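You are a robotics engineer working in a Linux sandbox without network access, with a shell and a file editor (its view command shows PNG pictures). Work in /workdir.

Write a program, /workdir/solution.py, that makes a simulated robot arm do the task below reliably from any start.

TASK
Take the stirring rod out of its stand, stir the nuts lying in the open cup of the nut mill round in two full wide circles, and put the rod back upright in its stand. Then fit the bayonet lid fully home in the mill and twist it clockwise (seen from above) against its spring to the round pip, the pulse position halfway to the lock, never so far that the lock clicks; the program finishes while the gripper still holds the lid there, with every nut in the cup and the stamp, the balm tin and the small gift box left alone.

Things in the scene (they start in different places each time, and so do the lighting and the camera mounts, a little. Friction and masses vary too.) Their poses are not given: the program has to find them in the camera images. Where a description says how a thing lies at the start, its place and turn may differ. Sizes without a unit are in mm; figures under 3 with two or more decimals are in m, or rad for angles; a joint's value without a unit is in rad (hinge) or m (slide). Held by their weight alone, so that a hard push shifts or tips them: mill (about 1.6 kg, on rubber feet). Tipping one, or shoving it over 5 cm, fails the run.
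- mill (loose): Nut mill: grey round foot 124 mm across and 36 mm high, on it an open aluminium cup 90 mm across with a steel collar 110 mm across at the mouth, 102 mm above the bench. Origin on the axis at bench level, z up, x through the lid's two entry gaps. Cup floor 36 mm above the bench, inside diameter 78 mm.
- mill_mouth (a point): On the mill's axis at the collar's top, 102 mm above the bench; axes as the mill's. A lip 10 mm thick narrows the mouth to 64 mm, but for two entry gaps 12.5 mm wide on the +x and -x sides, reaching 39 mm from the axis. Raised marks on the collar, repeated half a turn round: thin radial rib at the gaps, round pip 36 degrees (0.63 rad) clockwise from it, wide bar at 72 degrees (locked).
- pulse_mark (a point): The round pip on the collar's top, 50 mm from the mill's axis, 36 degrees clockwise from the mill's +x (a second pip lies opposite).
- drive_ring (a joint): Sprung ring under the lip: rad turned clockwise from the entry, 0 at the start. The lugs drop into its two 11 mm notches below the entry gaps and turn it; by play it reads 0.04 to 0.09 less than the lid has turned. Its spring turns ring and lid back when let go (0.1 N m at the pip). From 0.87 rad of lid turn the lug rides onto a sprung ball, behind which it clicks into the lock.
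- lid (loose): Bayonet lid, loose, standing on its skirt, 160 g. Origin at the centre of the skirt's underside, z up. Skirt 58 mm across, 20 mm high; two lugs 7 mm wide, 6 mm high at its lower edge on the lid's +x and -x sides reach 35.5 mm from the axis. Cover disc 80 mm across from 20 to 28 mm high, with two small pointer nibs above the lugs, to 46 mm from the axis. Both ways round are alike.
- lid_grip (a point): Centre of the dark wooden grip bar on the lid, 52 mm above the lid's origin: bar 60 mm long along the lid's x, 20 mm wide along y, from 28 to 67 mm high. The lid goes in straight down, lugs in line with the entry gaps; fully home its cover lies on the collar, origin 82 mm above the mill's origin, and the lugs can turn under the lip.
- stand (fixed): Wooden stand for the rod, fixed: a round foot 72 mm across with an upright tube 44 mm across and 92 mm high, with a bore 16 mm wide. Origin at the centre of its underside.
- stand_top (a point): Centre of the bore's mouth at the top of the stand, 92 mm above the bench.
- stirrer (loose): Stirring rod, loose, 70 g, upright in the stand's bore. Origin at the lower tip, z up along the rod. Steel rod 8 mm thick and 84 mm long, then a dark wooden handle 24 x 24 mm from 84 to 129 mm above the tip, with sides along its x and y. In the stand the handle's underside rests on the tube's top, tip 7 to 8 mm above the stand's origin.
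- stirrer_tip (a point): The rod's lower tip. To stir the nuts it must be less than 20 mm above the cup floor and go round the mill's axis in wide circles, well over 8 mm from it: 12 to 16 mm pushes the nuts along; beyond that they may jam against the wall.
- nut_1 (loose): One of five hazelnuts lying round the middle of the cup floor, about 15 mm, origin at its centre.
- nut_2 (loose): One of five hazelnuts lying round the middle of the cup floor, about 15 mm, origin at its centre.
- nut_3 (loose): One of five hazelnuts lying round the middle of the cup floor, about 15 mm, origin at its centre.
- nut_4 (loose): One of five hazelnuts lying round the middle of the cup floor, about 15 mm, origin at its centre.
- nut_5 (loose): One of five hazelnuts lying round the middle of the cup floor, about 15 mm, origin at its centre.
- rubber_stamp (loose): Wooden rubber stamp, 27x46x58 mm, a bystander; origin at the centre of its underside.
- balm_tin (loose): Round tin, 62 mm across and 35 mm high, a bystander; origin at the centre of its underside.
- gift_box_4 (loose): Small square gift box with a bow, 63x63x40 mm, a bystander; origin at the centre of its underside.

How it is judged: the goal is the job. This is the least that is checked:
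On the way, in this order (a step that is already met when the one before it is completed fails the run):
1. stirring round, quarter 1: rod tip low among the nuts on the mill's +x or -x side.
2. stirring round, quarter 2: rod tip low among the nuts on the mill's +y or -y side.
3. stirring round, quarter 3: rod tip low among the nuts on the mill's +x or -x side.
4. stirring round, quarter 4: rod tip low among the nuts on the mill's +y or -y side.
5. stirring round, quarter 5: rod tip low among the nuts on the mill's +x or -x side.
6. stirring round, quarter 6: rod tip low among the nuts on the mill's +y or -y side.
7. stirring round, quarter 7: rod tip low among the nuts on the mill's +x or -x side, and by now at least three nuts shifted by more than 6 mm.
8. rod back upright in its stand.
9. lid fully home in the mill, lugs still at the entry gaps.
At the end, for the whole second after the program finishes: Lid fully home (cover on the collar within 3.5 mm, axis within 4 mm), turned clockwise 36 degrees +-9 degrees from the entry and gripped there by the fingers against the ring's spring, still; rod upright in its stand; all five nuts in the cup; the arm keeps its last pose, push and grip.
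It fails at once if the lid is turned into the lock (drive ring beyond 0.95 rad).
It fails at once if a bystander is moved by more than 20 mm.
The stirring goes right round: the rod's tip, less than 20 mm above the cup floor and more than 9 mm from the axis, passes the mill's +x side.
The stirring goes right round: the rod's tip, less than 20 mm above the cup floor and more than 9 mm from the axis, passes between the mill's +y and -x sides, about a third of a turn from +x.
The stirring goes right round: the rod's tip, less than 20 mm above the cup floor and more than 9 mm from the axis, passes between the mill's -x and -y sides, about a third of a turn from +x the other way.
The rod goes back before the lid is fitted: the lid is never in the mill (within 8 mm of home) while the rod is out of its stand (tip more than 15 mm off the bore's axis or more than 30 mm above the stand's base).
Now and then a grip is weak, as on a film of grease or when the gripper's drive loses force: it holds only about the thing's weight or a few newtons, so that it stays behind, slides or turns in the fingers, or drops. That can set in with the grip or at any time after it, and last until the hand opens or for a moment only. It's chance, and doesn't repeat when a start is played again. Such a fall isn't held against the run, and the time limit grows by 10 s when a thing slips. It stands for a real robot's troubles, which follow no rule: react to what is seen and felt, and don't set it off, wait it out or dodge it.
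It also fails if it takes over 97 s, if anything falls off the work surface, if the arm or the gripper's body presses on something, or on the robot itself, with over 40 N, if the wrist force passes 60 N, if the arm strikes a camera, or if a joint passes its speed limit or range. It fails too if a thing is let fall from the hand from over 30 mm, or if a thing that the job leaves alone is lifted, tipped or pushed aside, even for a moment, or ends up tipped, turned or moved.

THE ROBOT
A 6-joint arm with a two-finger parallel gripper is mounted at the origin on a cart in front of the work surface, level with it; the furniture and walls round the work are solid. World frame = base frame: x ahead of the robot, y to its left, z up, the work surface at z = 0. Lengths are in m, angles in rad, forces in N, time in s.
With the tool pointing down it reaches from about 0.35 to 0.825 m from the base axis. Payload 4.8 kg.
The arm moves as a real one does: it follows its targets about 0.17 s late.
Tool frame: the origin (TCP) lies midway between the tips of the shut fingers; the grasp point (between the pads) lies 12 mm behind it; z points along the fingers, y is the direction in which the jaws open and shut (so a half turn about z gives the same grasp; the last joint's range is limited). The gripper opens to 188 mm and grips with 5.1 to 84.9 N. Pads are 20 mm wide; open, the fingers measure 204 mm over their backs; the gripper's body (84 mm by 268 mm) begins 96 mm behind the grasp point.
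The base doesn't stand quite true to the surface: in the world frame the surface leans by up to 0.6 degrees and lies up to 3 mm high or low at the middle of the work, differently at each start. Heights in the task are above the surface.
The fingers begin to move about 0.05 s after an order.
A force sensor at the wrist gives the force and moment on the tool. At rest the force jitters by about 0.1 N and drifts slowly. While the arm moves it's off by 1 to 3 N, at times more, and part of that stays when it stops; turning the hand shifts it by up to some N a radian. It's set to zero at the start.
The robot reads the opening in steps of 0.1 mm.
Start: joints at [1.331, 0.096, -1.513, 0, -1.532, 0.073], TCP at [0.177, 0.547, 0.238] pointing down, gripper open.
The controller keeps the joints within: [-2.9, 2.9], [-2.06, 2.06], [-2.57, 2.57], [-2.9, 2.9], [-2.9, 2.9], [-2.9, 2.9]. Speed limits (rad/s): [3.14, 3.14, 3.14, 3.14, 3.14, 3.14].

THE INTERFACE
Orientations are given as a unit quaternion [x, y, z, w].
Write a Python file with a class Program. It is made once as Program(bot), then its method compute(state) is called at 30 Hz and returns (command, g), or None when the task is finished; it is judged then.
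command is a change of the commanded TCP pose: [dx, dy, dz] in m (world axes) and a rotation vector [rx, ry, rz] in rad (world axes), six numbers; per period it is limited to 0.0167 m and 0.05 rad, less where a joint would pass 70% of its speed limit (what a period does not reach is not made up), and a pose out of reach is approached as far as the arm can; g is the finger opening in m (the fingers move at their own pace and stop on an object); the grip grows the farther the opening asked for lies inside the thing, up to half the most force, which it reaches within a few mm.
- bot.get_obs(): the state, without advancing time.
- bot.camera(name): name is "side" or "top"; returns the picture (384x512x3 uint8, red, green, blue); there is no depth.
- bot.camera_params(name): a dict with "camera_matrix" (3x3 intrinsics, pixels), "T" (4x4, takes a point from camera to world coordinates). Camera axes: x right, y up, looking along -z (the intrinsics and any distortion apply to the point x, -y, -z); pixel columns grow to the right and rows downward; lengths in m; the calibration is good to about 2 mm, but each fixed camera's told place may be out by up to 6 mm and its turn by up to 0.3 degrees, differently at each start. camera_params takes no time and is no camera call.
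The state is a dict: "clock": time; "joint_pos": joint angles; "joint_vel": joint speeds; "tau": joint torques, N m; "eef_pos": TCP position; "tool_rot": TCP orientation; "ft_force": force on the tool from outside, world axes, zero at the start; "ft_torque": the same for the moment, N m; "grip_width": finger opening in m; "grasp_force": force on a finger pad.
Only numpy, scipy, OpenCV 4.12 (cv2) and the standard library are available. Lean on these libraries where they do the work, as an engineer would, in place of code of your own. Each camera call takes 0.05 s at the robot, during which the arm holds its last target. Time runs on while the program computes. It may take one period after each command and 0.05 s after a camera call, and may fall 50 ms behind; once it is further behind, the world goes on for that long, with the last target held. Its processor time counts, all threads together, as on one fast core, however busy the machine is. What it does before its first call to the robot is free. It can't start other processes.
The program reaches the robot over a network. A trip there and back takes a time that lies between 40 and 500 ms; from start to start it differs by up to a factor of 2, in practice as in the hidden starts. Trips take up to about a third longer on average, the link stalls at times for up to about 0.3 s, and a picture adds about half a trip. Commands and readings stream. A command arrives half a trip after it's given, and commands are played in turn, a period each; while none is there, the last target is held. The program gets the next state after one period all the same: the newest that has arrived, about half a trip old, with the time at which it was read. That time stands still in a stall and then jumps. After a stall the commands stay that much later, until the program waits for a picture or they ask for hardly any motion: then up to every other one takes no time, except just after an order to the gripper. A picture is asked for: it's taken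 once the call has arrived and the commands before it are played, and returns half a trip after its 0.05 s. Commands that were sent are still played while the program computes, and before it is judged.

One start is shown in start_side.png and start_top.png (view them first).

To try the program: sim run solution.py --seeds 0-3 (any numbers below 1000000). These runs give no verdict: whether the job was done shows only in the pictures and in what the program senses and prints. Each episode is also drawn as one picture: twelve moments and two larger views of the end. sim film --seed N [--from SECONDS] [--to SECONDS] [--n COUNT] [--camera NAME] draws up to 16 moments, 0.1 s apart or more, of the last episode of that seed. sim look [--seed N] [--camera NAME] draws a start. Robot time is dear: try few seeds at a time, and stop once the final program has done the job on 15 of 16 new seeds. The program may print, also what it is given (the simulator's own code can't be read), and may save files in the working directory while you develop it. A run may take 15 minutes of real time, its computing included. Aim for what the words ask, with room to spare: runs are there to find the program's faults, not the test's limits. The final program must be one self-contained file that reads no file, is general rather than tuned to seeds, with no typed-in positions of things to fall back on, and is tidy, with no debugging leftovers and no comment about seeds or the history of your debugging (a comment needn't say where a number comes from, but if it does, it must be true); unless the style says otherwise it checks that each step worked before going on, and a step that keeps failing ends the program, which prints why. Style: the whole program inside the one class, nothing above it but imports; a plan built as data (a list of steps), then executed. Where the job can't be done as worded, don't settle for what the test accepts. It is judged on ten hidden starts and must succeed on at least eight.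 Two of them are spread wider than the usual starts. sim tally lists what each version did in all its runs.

View /workdir/start_side.png

View /workdir/start_top.png

```bash
cd /workdir; ls -la; sim --help; sim run --help; sim look --help; sim film --help; nproc; python3 -V; python3 -c "import scipy, matplotlib; print(scipy.__version__)"
```

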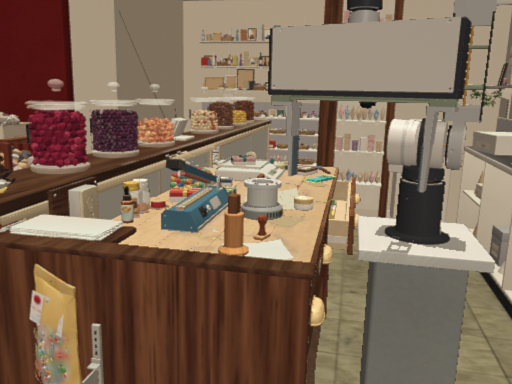

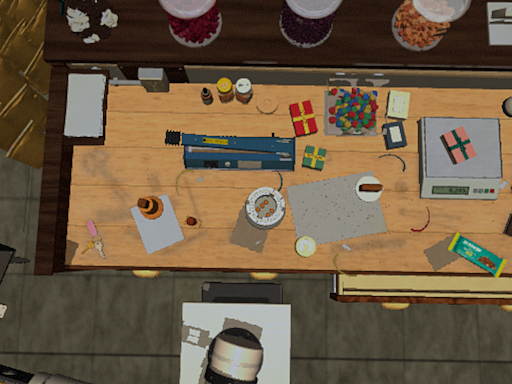

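```text
total 588
drwxr-xr-x  3 agent agent   4096 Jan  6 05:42 .
drwxr-xr-x 23 root  root    4096 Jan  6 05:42 ..
drwxr-xr-x  2 agent agent   4096 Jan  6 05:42 pics
-rw-r--r--  1 agent agent 256276 Jan  1  1970 start_side.png
-rw-r--r--  1 agent agent 327771 Jan  1  1970 start_top.png
usage: sim [-h] {run,look,film,tally} ...

positional arguments:
  {run,look,film,tally}

options:
  -h, --help            show this help message and exit
usage: sim run [-h] [--seeds SEEDS] [--film] program

positional arguments:
  program

options:
  -h, --help     show this help message and exit
  --seeds SEEDS
  --film
usage: sim look [-h] [--seed SEED] [--camera CAMERA]

options:
  -h, --help       show this help message and exit
  --seed SEED
  --camera CAMERA
usage: sim film [-h] [--seed SEED] [--from START] [--to STOP] [--n N]
                [--camera CAMERA]

options:
  -h, --help       show this help message and exit
  --seed SEED
  --from START
  --to STOP
  --n N
  --camera CAMERA
4
Python 3.13.15
Traceback (most recent call last):
  File "<string>", line 1, in <module>
    import scipy, matplotlib; print(scipy.__version__)
    ^^^^^^^^^^^^^^^^^^^^^^^^
ModuleNotFoundError: No module named 'matplotlib'
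```

```bash
cd /workdir; ls pics; for s in 0 1; do sim look --seed $s; done; sim look --seed 2 --camera top; ls -la pics; sim tally
```

```text
picture: /workdir/pics/look_1.png
picture: /workdir/pics/look_2.png
picture: /workdir/pics/look_3.png
total 820
drwxr-xr-x 2 agent agent   4096 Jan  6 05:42 .
drwxr-xr-x 3 agent agent   4096 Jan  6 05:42 ..
-rw-r--r-- 1 agent agent 247700 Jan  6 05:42 look_1.png
-rw-r--r-- 1 agent agent 249730 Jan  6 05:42 look_2.png
-rw-r--r-- 1 agent agent 329253 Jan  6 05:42 look_3.png
no runs yet
```

```bash
cd /workdir; mkdir -p data; for s in $(seq 0 11); do p=$(sim look --seed $s --camera top | awk '{print $2}'); cp $p data/look_top_$s.png;  p=$(sim look --seed $s --camera side | awk '{print $2}'); cp $p data/look_side_$s.png; done
python3 -c "
import cv2,numpy as np
for c in ['top','side']:
  ims=[cv2.imread(f'data/look_{c}_{s}.png') for s in range(12)]
  print(ims[0].shape)
  cv2.imwrite(f'pics/m_{c}.png',np.vstack([np.hstack(ims[i*3:i*3+3]) for i in range(4)]))
"; sim tally
```

View /workdir/pics/m_top.png

View /workdir/pics/m_side.png

```text
(384, 512, 3)
(384, 512, 3)
no runs yet
```

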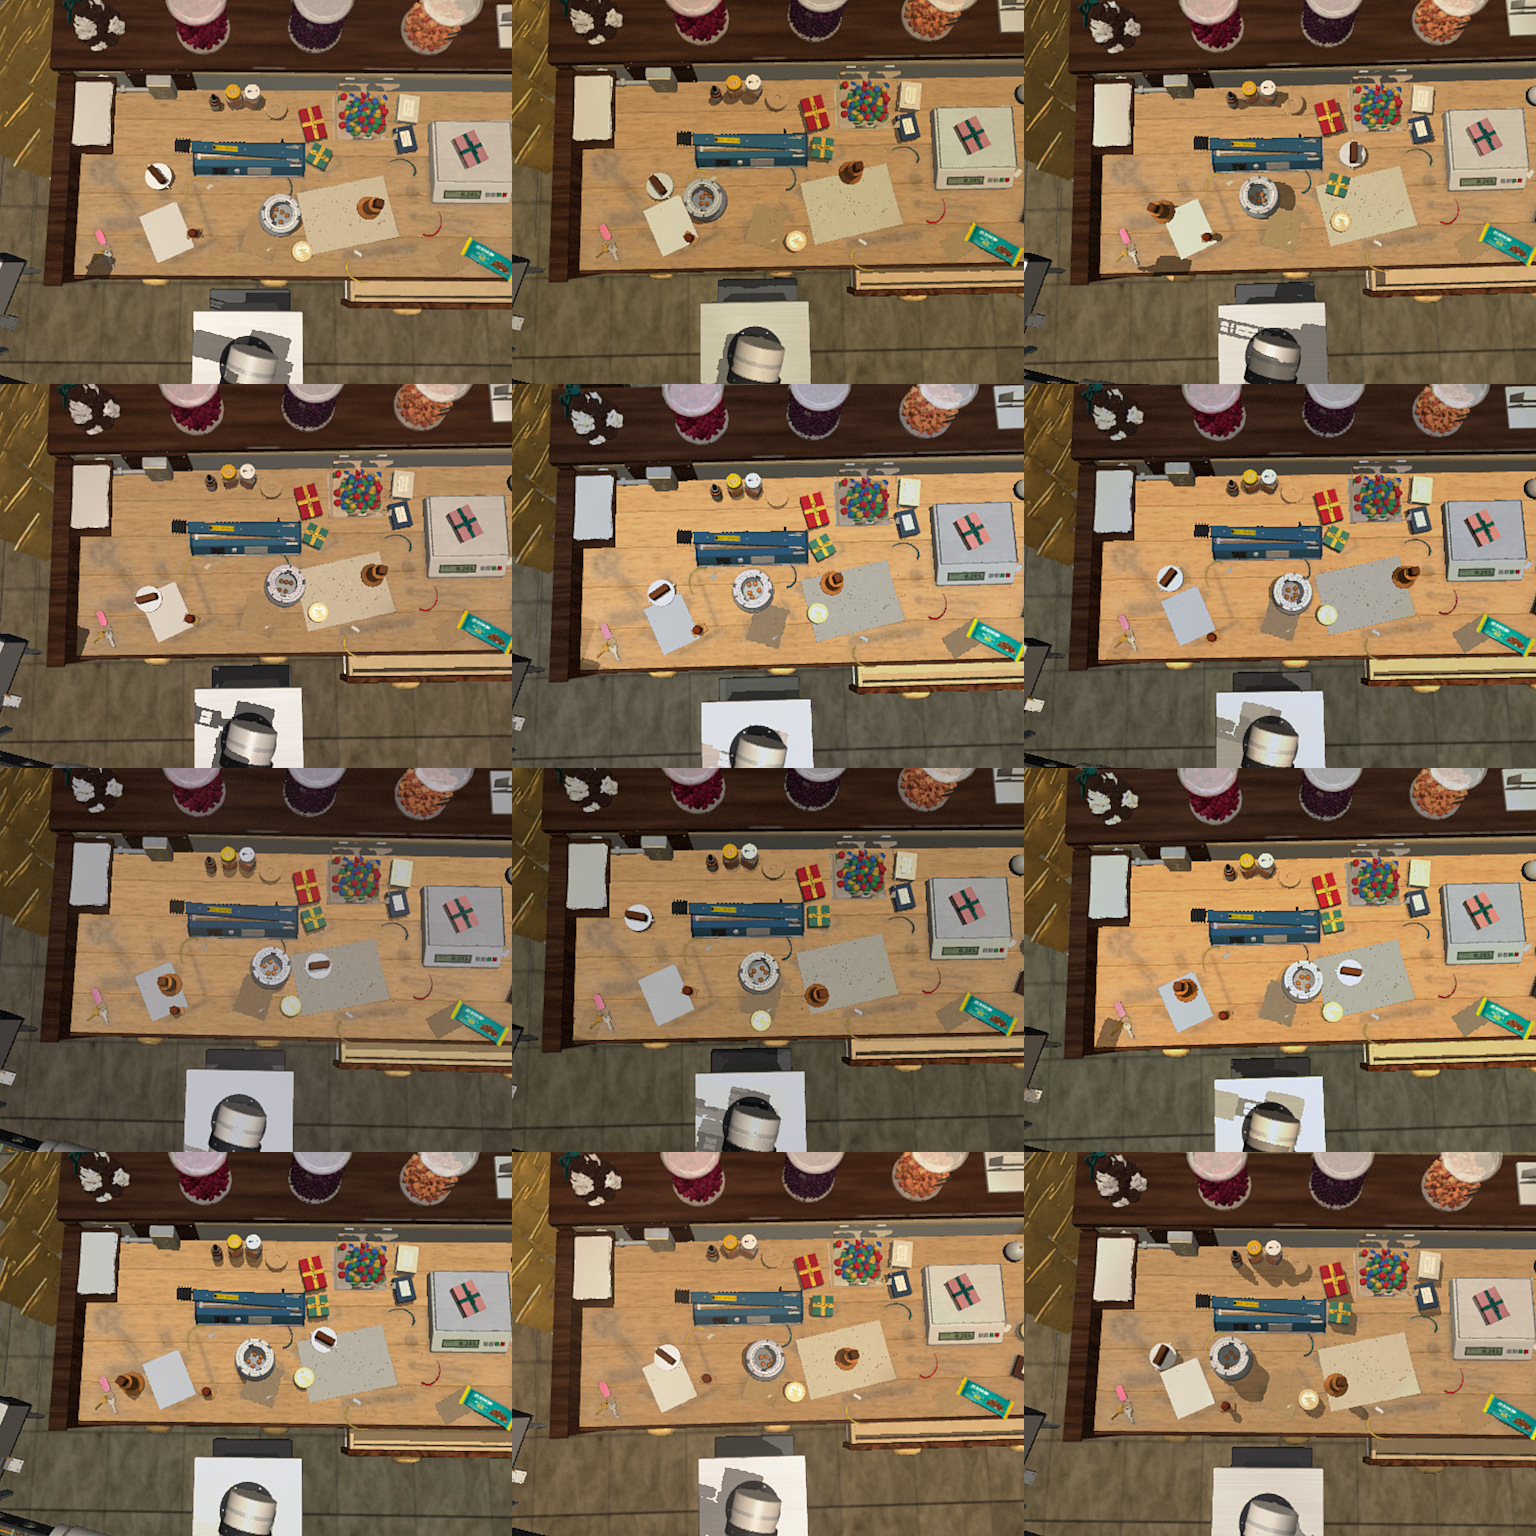

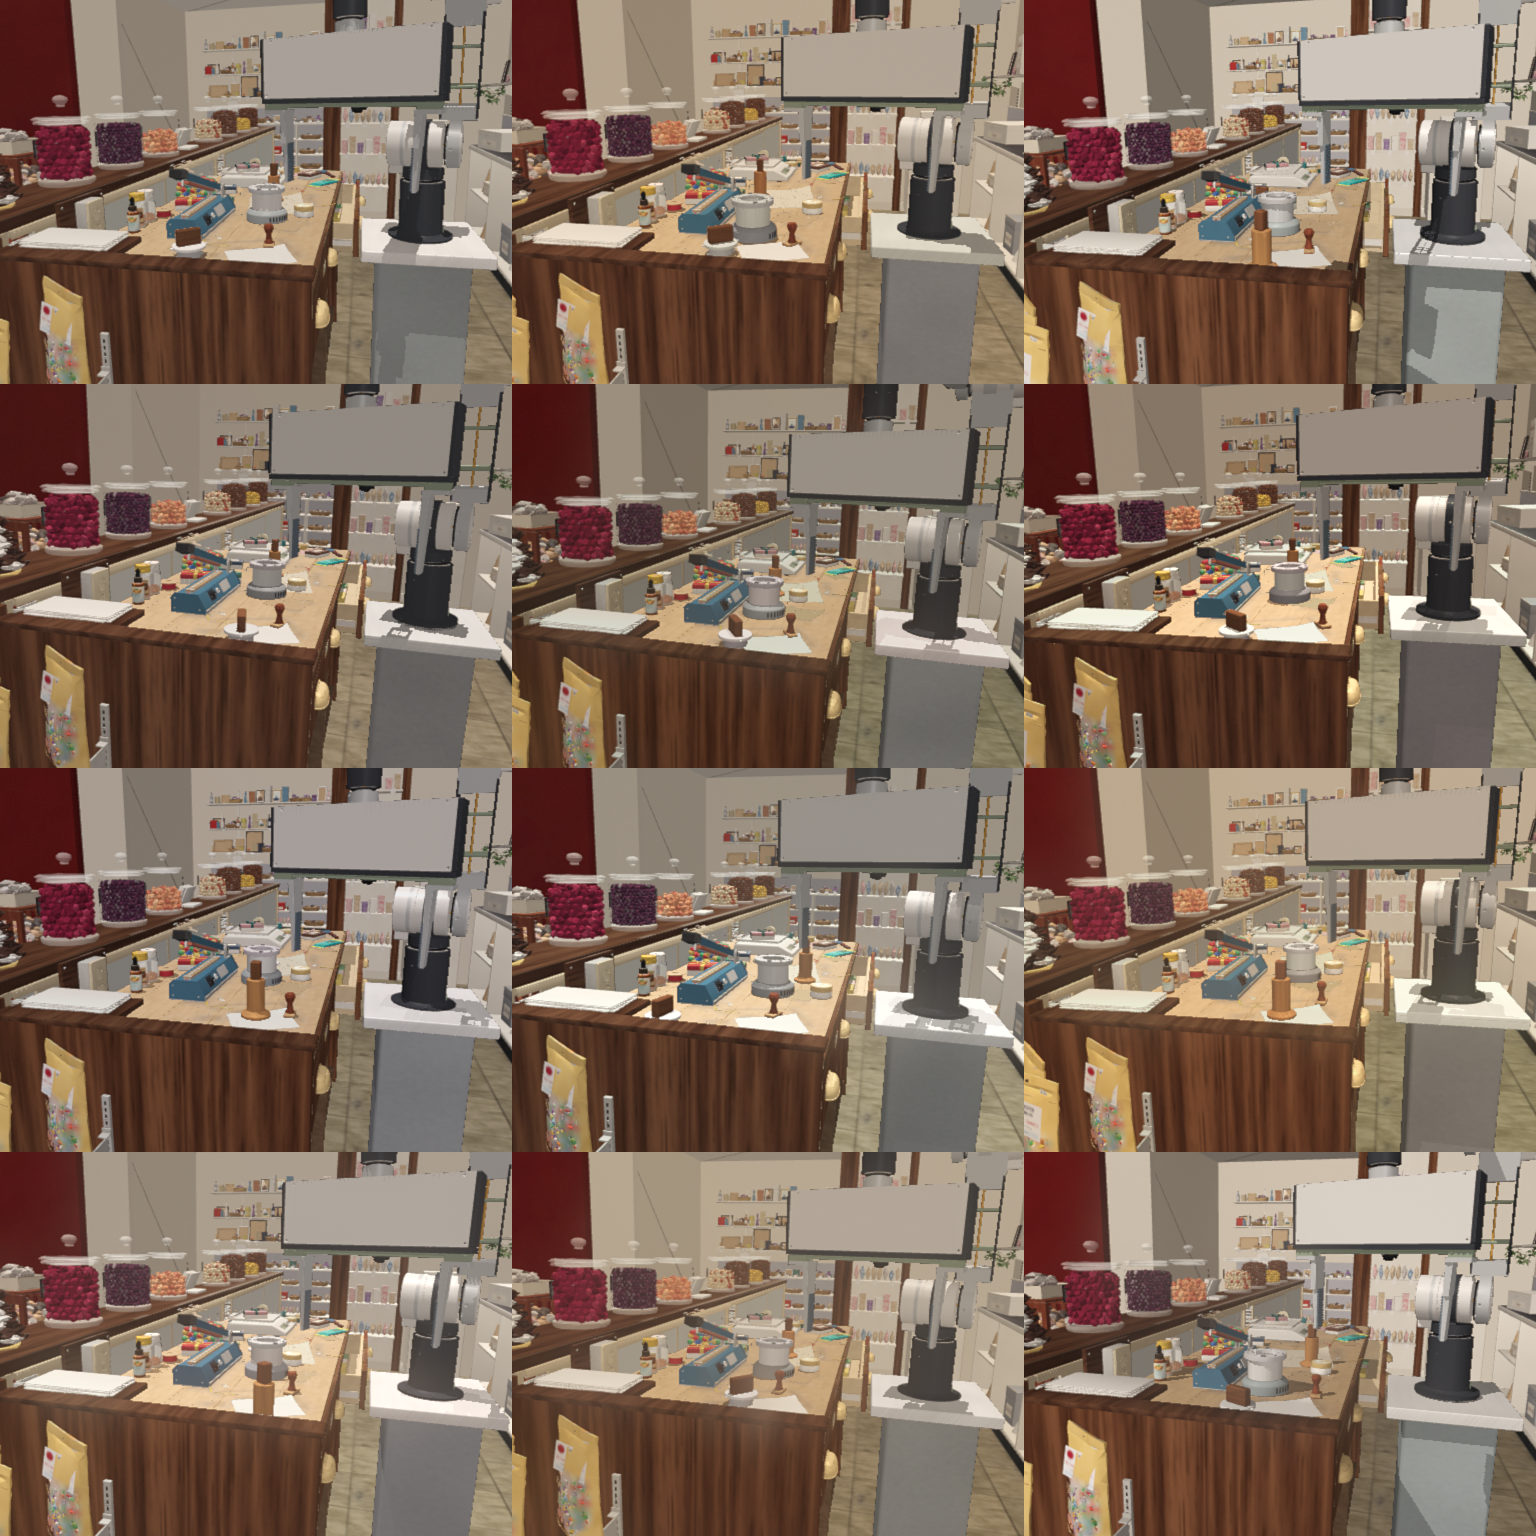

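```bash
cd /workdir; cat > cap.py <<'E'
import numpy as np, pickle, time, os
class Program:
    def __init__(s,bot):
        s.bot=bot
    def compute(s,state):
        b=s.bot
        d=dict(state=state)
        for c in ['top','side']:
            d[c]=[b.camera(c) for i in range(2 if c=='top' else 1)]; d[c+'_p']=b.camera_params(c)
        print(state, d['top_p'], d['side_p'], b.get_obs()['clock'])
        pickle.dump(d,open(f'/workdir/data/cap_{time.time_ns()}.pkl','wb'))
        return None
E
time sim run cap.py --seeds 0-1; ls data/*.pkl; sim tally
```

```text
seed 0: ran (1.77 s)
  peaks (forces smoothed over 0.04 s; joint_speed as a share of its limit): {'wrist_N': 0.06, 'joint_speed': 0.0}
  printed:
    {'clock': 0.0, 'joint_pos': array([ 1.33060268,  0.10127422, -1.51324074,  0.00463976, -1.52813104,
            0.07322648]), 'joint_vel': array([ 0.0013881 , -0.00054419, -0.00114978, -0.00051534, -0.00227416,
           -0.0003233 ]), 'tau': array([-9.60686734e-03, -2.27247077e+01,  2.57537433e+01, -1.23586206e+00,
           -1.65678438e-02,  7.17305625e-03]), 'eef_pos': array([0.17577694, 0.54879226, 0.23534402]), 'tool_rot': array([ 0.80885633,  0.58800152, -0.00189868, -0.00142976]), 'ft_force': array([0., 0., 0.]), 'ft_torque': array([-5.96104458e-05, -8.38738016e-04,  5.07361349e-04]), 'grasp_force': 0.0, 'grip_width': 0.188136} {'camera_matrix': array([[463.32936725,   0.        , 254.07186227],
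           [  0.        , 463.32936725, 192.08992415],
           [  0.        ,   0.        ,   1.        ]]), 'T': array([[ 0.00263277,  0.9899882 , -0.14112559,  0.30648371],
           [-0.99999047,  0.00211479, -0.00382021, -0.02186429],
           [-0.00348351,  0.1411343 ,  0.98998433,  1.39324137],
           [ 0.        ,  0.        ,  0.        ,  1.        ]])} {'camera_matrix': array([[469.41088269,   0.        , 248.28682843],
           [  0.        , 469.41088269, 190.60922403],
           [  0.        ,   0.        ,   1.        ]]), 'T': array([[-0.97297042,  0.03219739, -0.22867422,  0.15943089],
           [-0.23042877, -0.2005562 ,  0.95219735,  1.26472989],
           [-0.01520376,  0.97915297,  0.20255445,  0.36813128],
           [ 0.        ,  0.        ,  0.        ,  1.        ]])} 0.4417
seed 1: ran (1.81 s)
  peaks (forces smoothed over 0.04 s; joint_speed as a share of its limit): {'wrist_N': 0.02, 'joint_speed': 0.0}
  printed:
    {'clock': 0.0, 'joint_pos': array([ 1.33305214,  0.10127543, -1.51326067,  0.00455146, -1.52822435,
            0.07342463]), 'joint_vel': array([-1.95447067e-04,  5.14196658e-04, -6.76538896e-04,  3.81580981e-05,
            2.30284479e-03,  1.88004068e-03]), 'tau': array([-1.80189796e-01, -2.25480909e+01,  2.57990589e+01, -1.22754242e+00,
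            5.99310684e-02,  1.65446309e-02]), 'eef_pos': array([0.17445392, 0.54917259, 0.23533718]), 'tool_rot': array([ 0.80819282,  0.58891329, -0.00191569, -0.0013566 ]), 'ft_force': array([0., 0., 0.]), 'ft_torque': array([0.00972145, 0.00648059, 0.00366315]), 'grasp_force': 0.0, 'grip_width': 0.188136} {'camera_matrix': array([[463.32936725,   0.        , 254.07186227],
           [  0.        , 463.32936725, 192.08992415],
           [  0.        ,   0.        ,   1.        ]]), 'T': array([[-0.01915038,  0.99389325, -0.10867142,  0.31749995],
           [-0.99980351, -0.01848019,  0.00717101, -0.02404107],
           [ 0.00511895,  0.1087874 ,  0.99405186,  1.38724516],
           [ 0.        ,  0.        ,  0.        ,  1.        ]])} {'camera_matrix': array([[469.41088269,   0.        , 248.28682843],
           [  0.        , 469.41088269, 190.60922403],
           [  0.        ,   0.        ,   1.        ]]), 'T': array([[-9.76831173e-01,  4.73980314e-02, -2.08696635e-01,
             1.80118367e-01],
           [-2.14010907e-01, -2.14352162e-01,  9.53022813e-01,
             1.27196007e+00],
           [ 4.36830243e-04,  9.75605749e-01,  2.19529570e-01,
             3.83039618e-01],
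           [ 0.00000000e+00,  0.00000000e+00,  0.00000000e+00,
             1.00000000e+00]])} 0.475
2 run
data/cap_1799214260793304880.pkl
data/cap_1799214261003973331.pkl
version 1, cap.py: 2 runs, on seeds 0-1; peak wrist force 0 N, highest fall 0 mm, largest shift of a thing to be left alone 0 mm
The program as it stands hasn't run.

real	0m7.201s
user	0m0.033s
sys	0m0.004s
```

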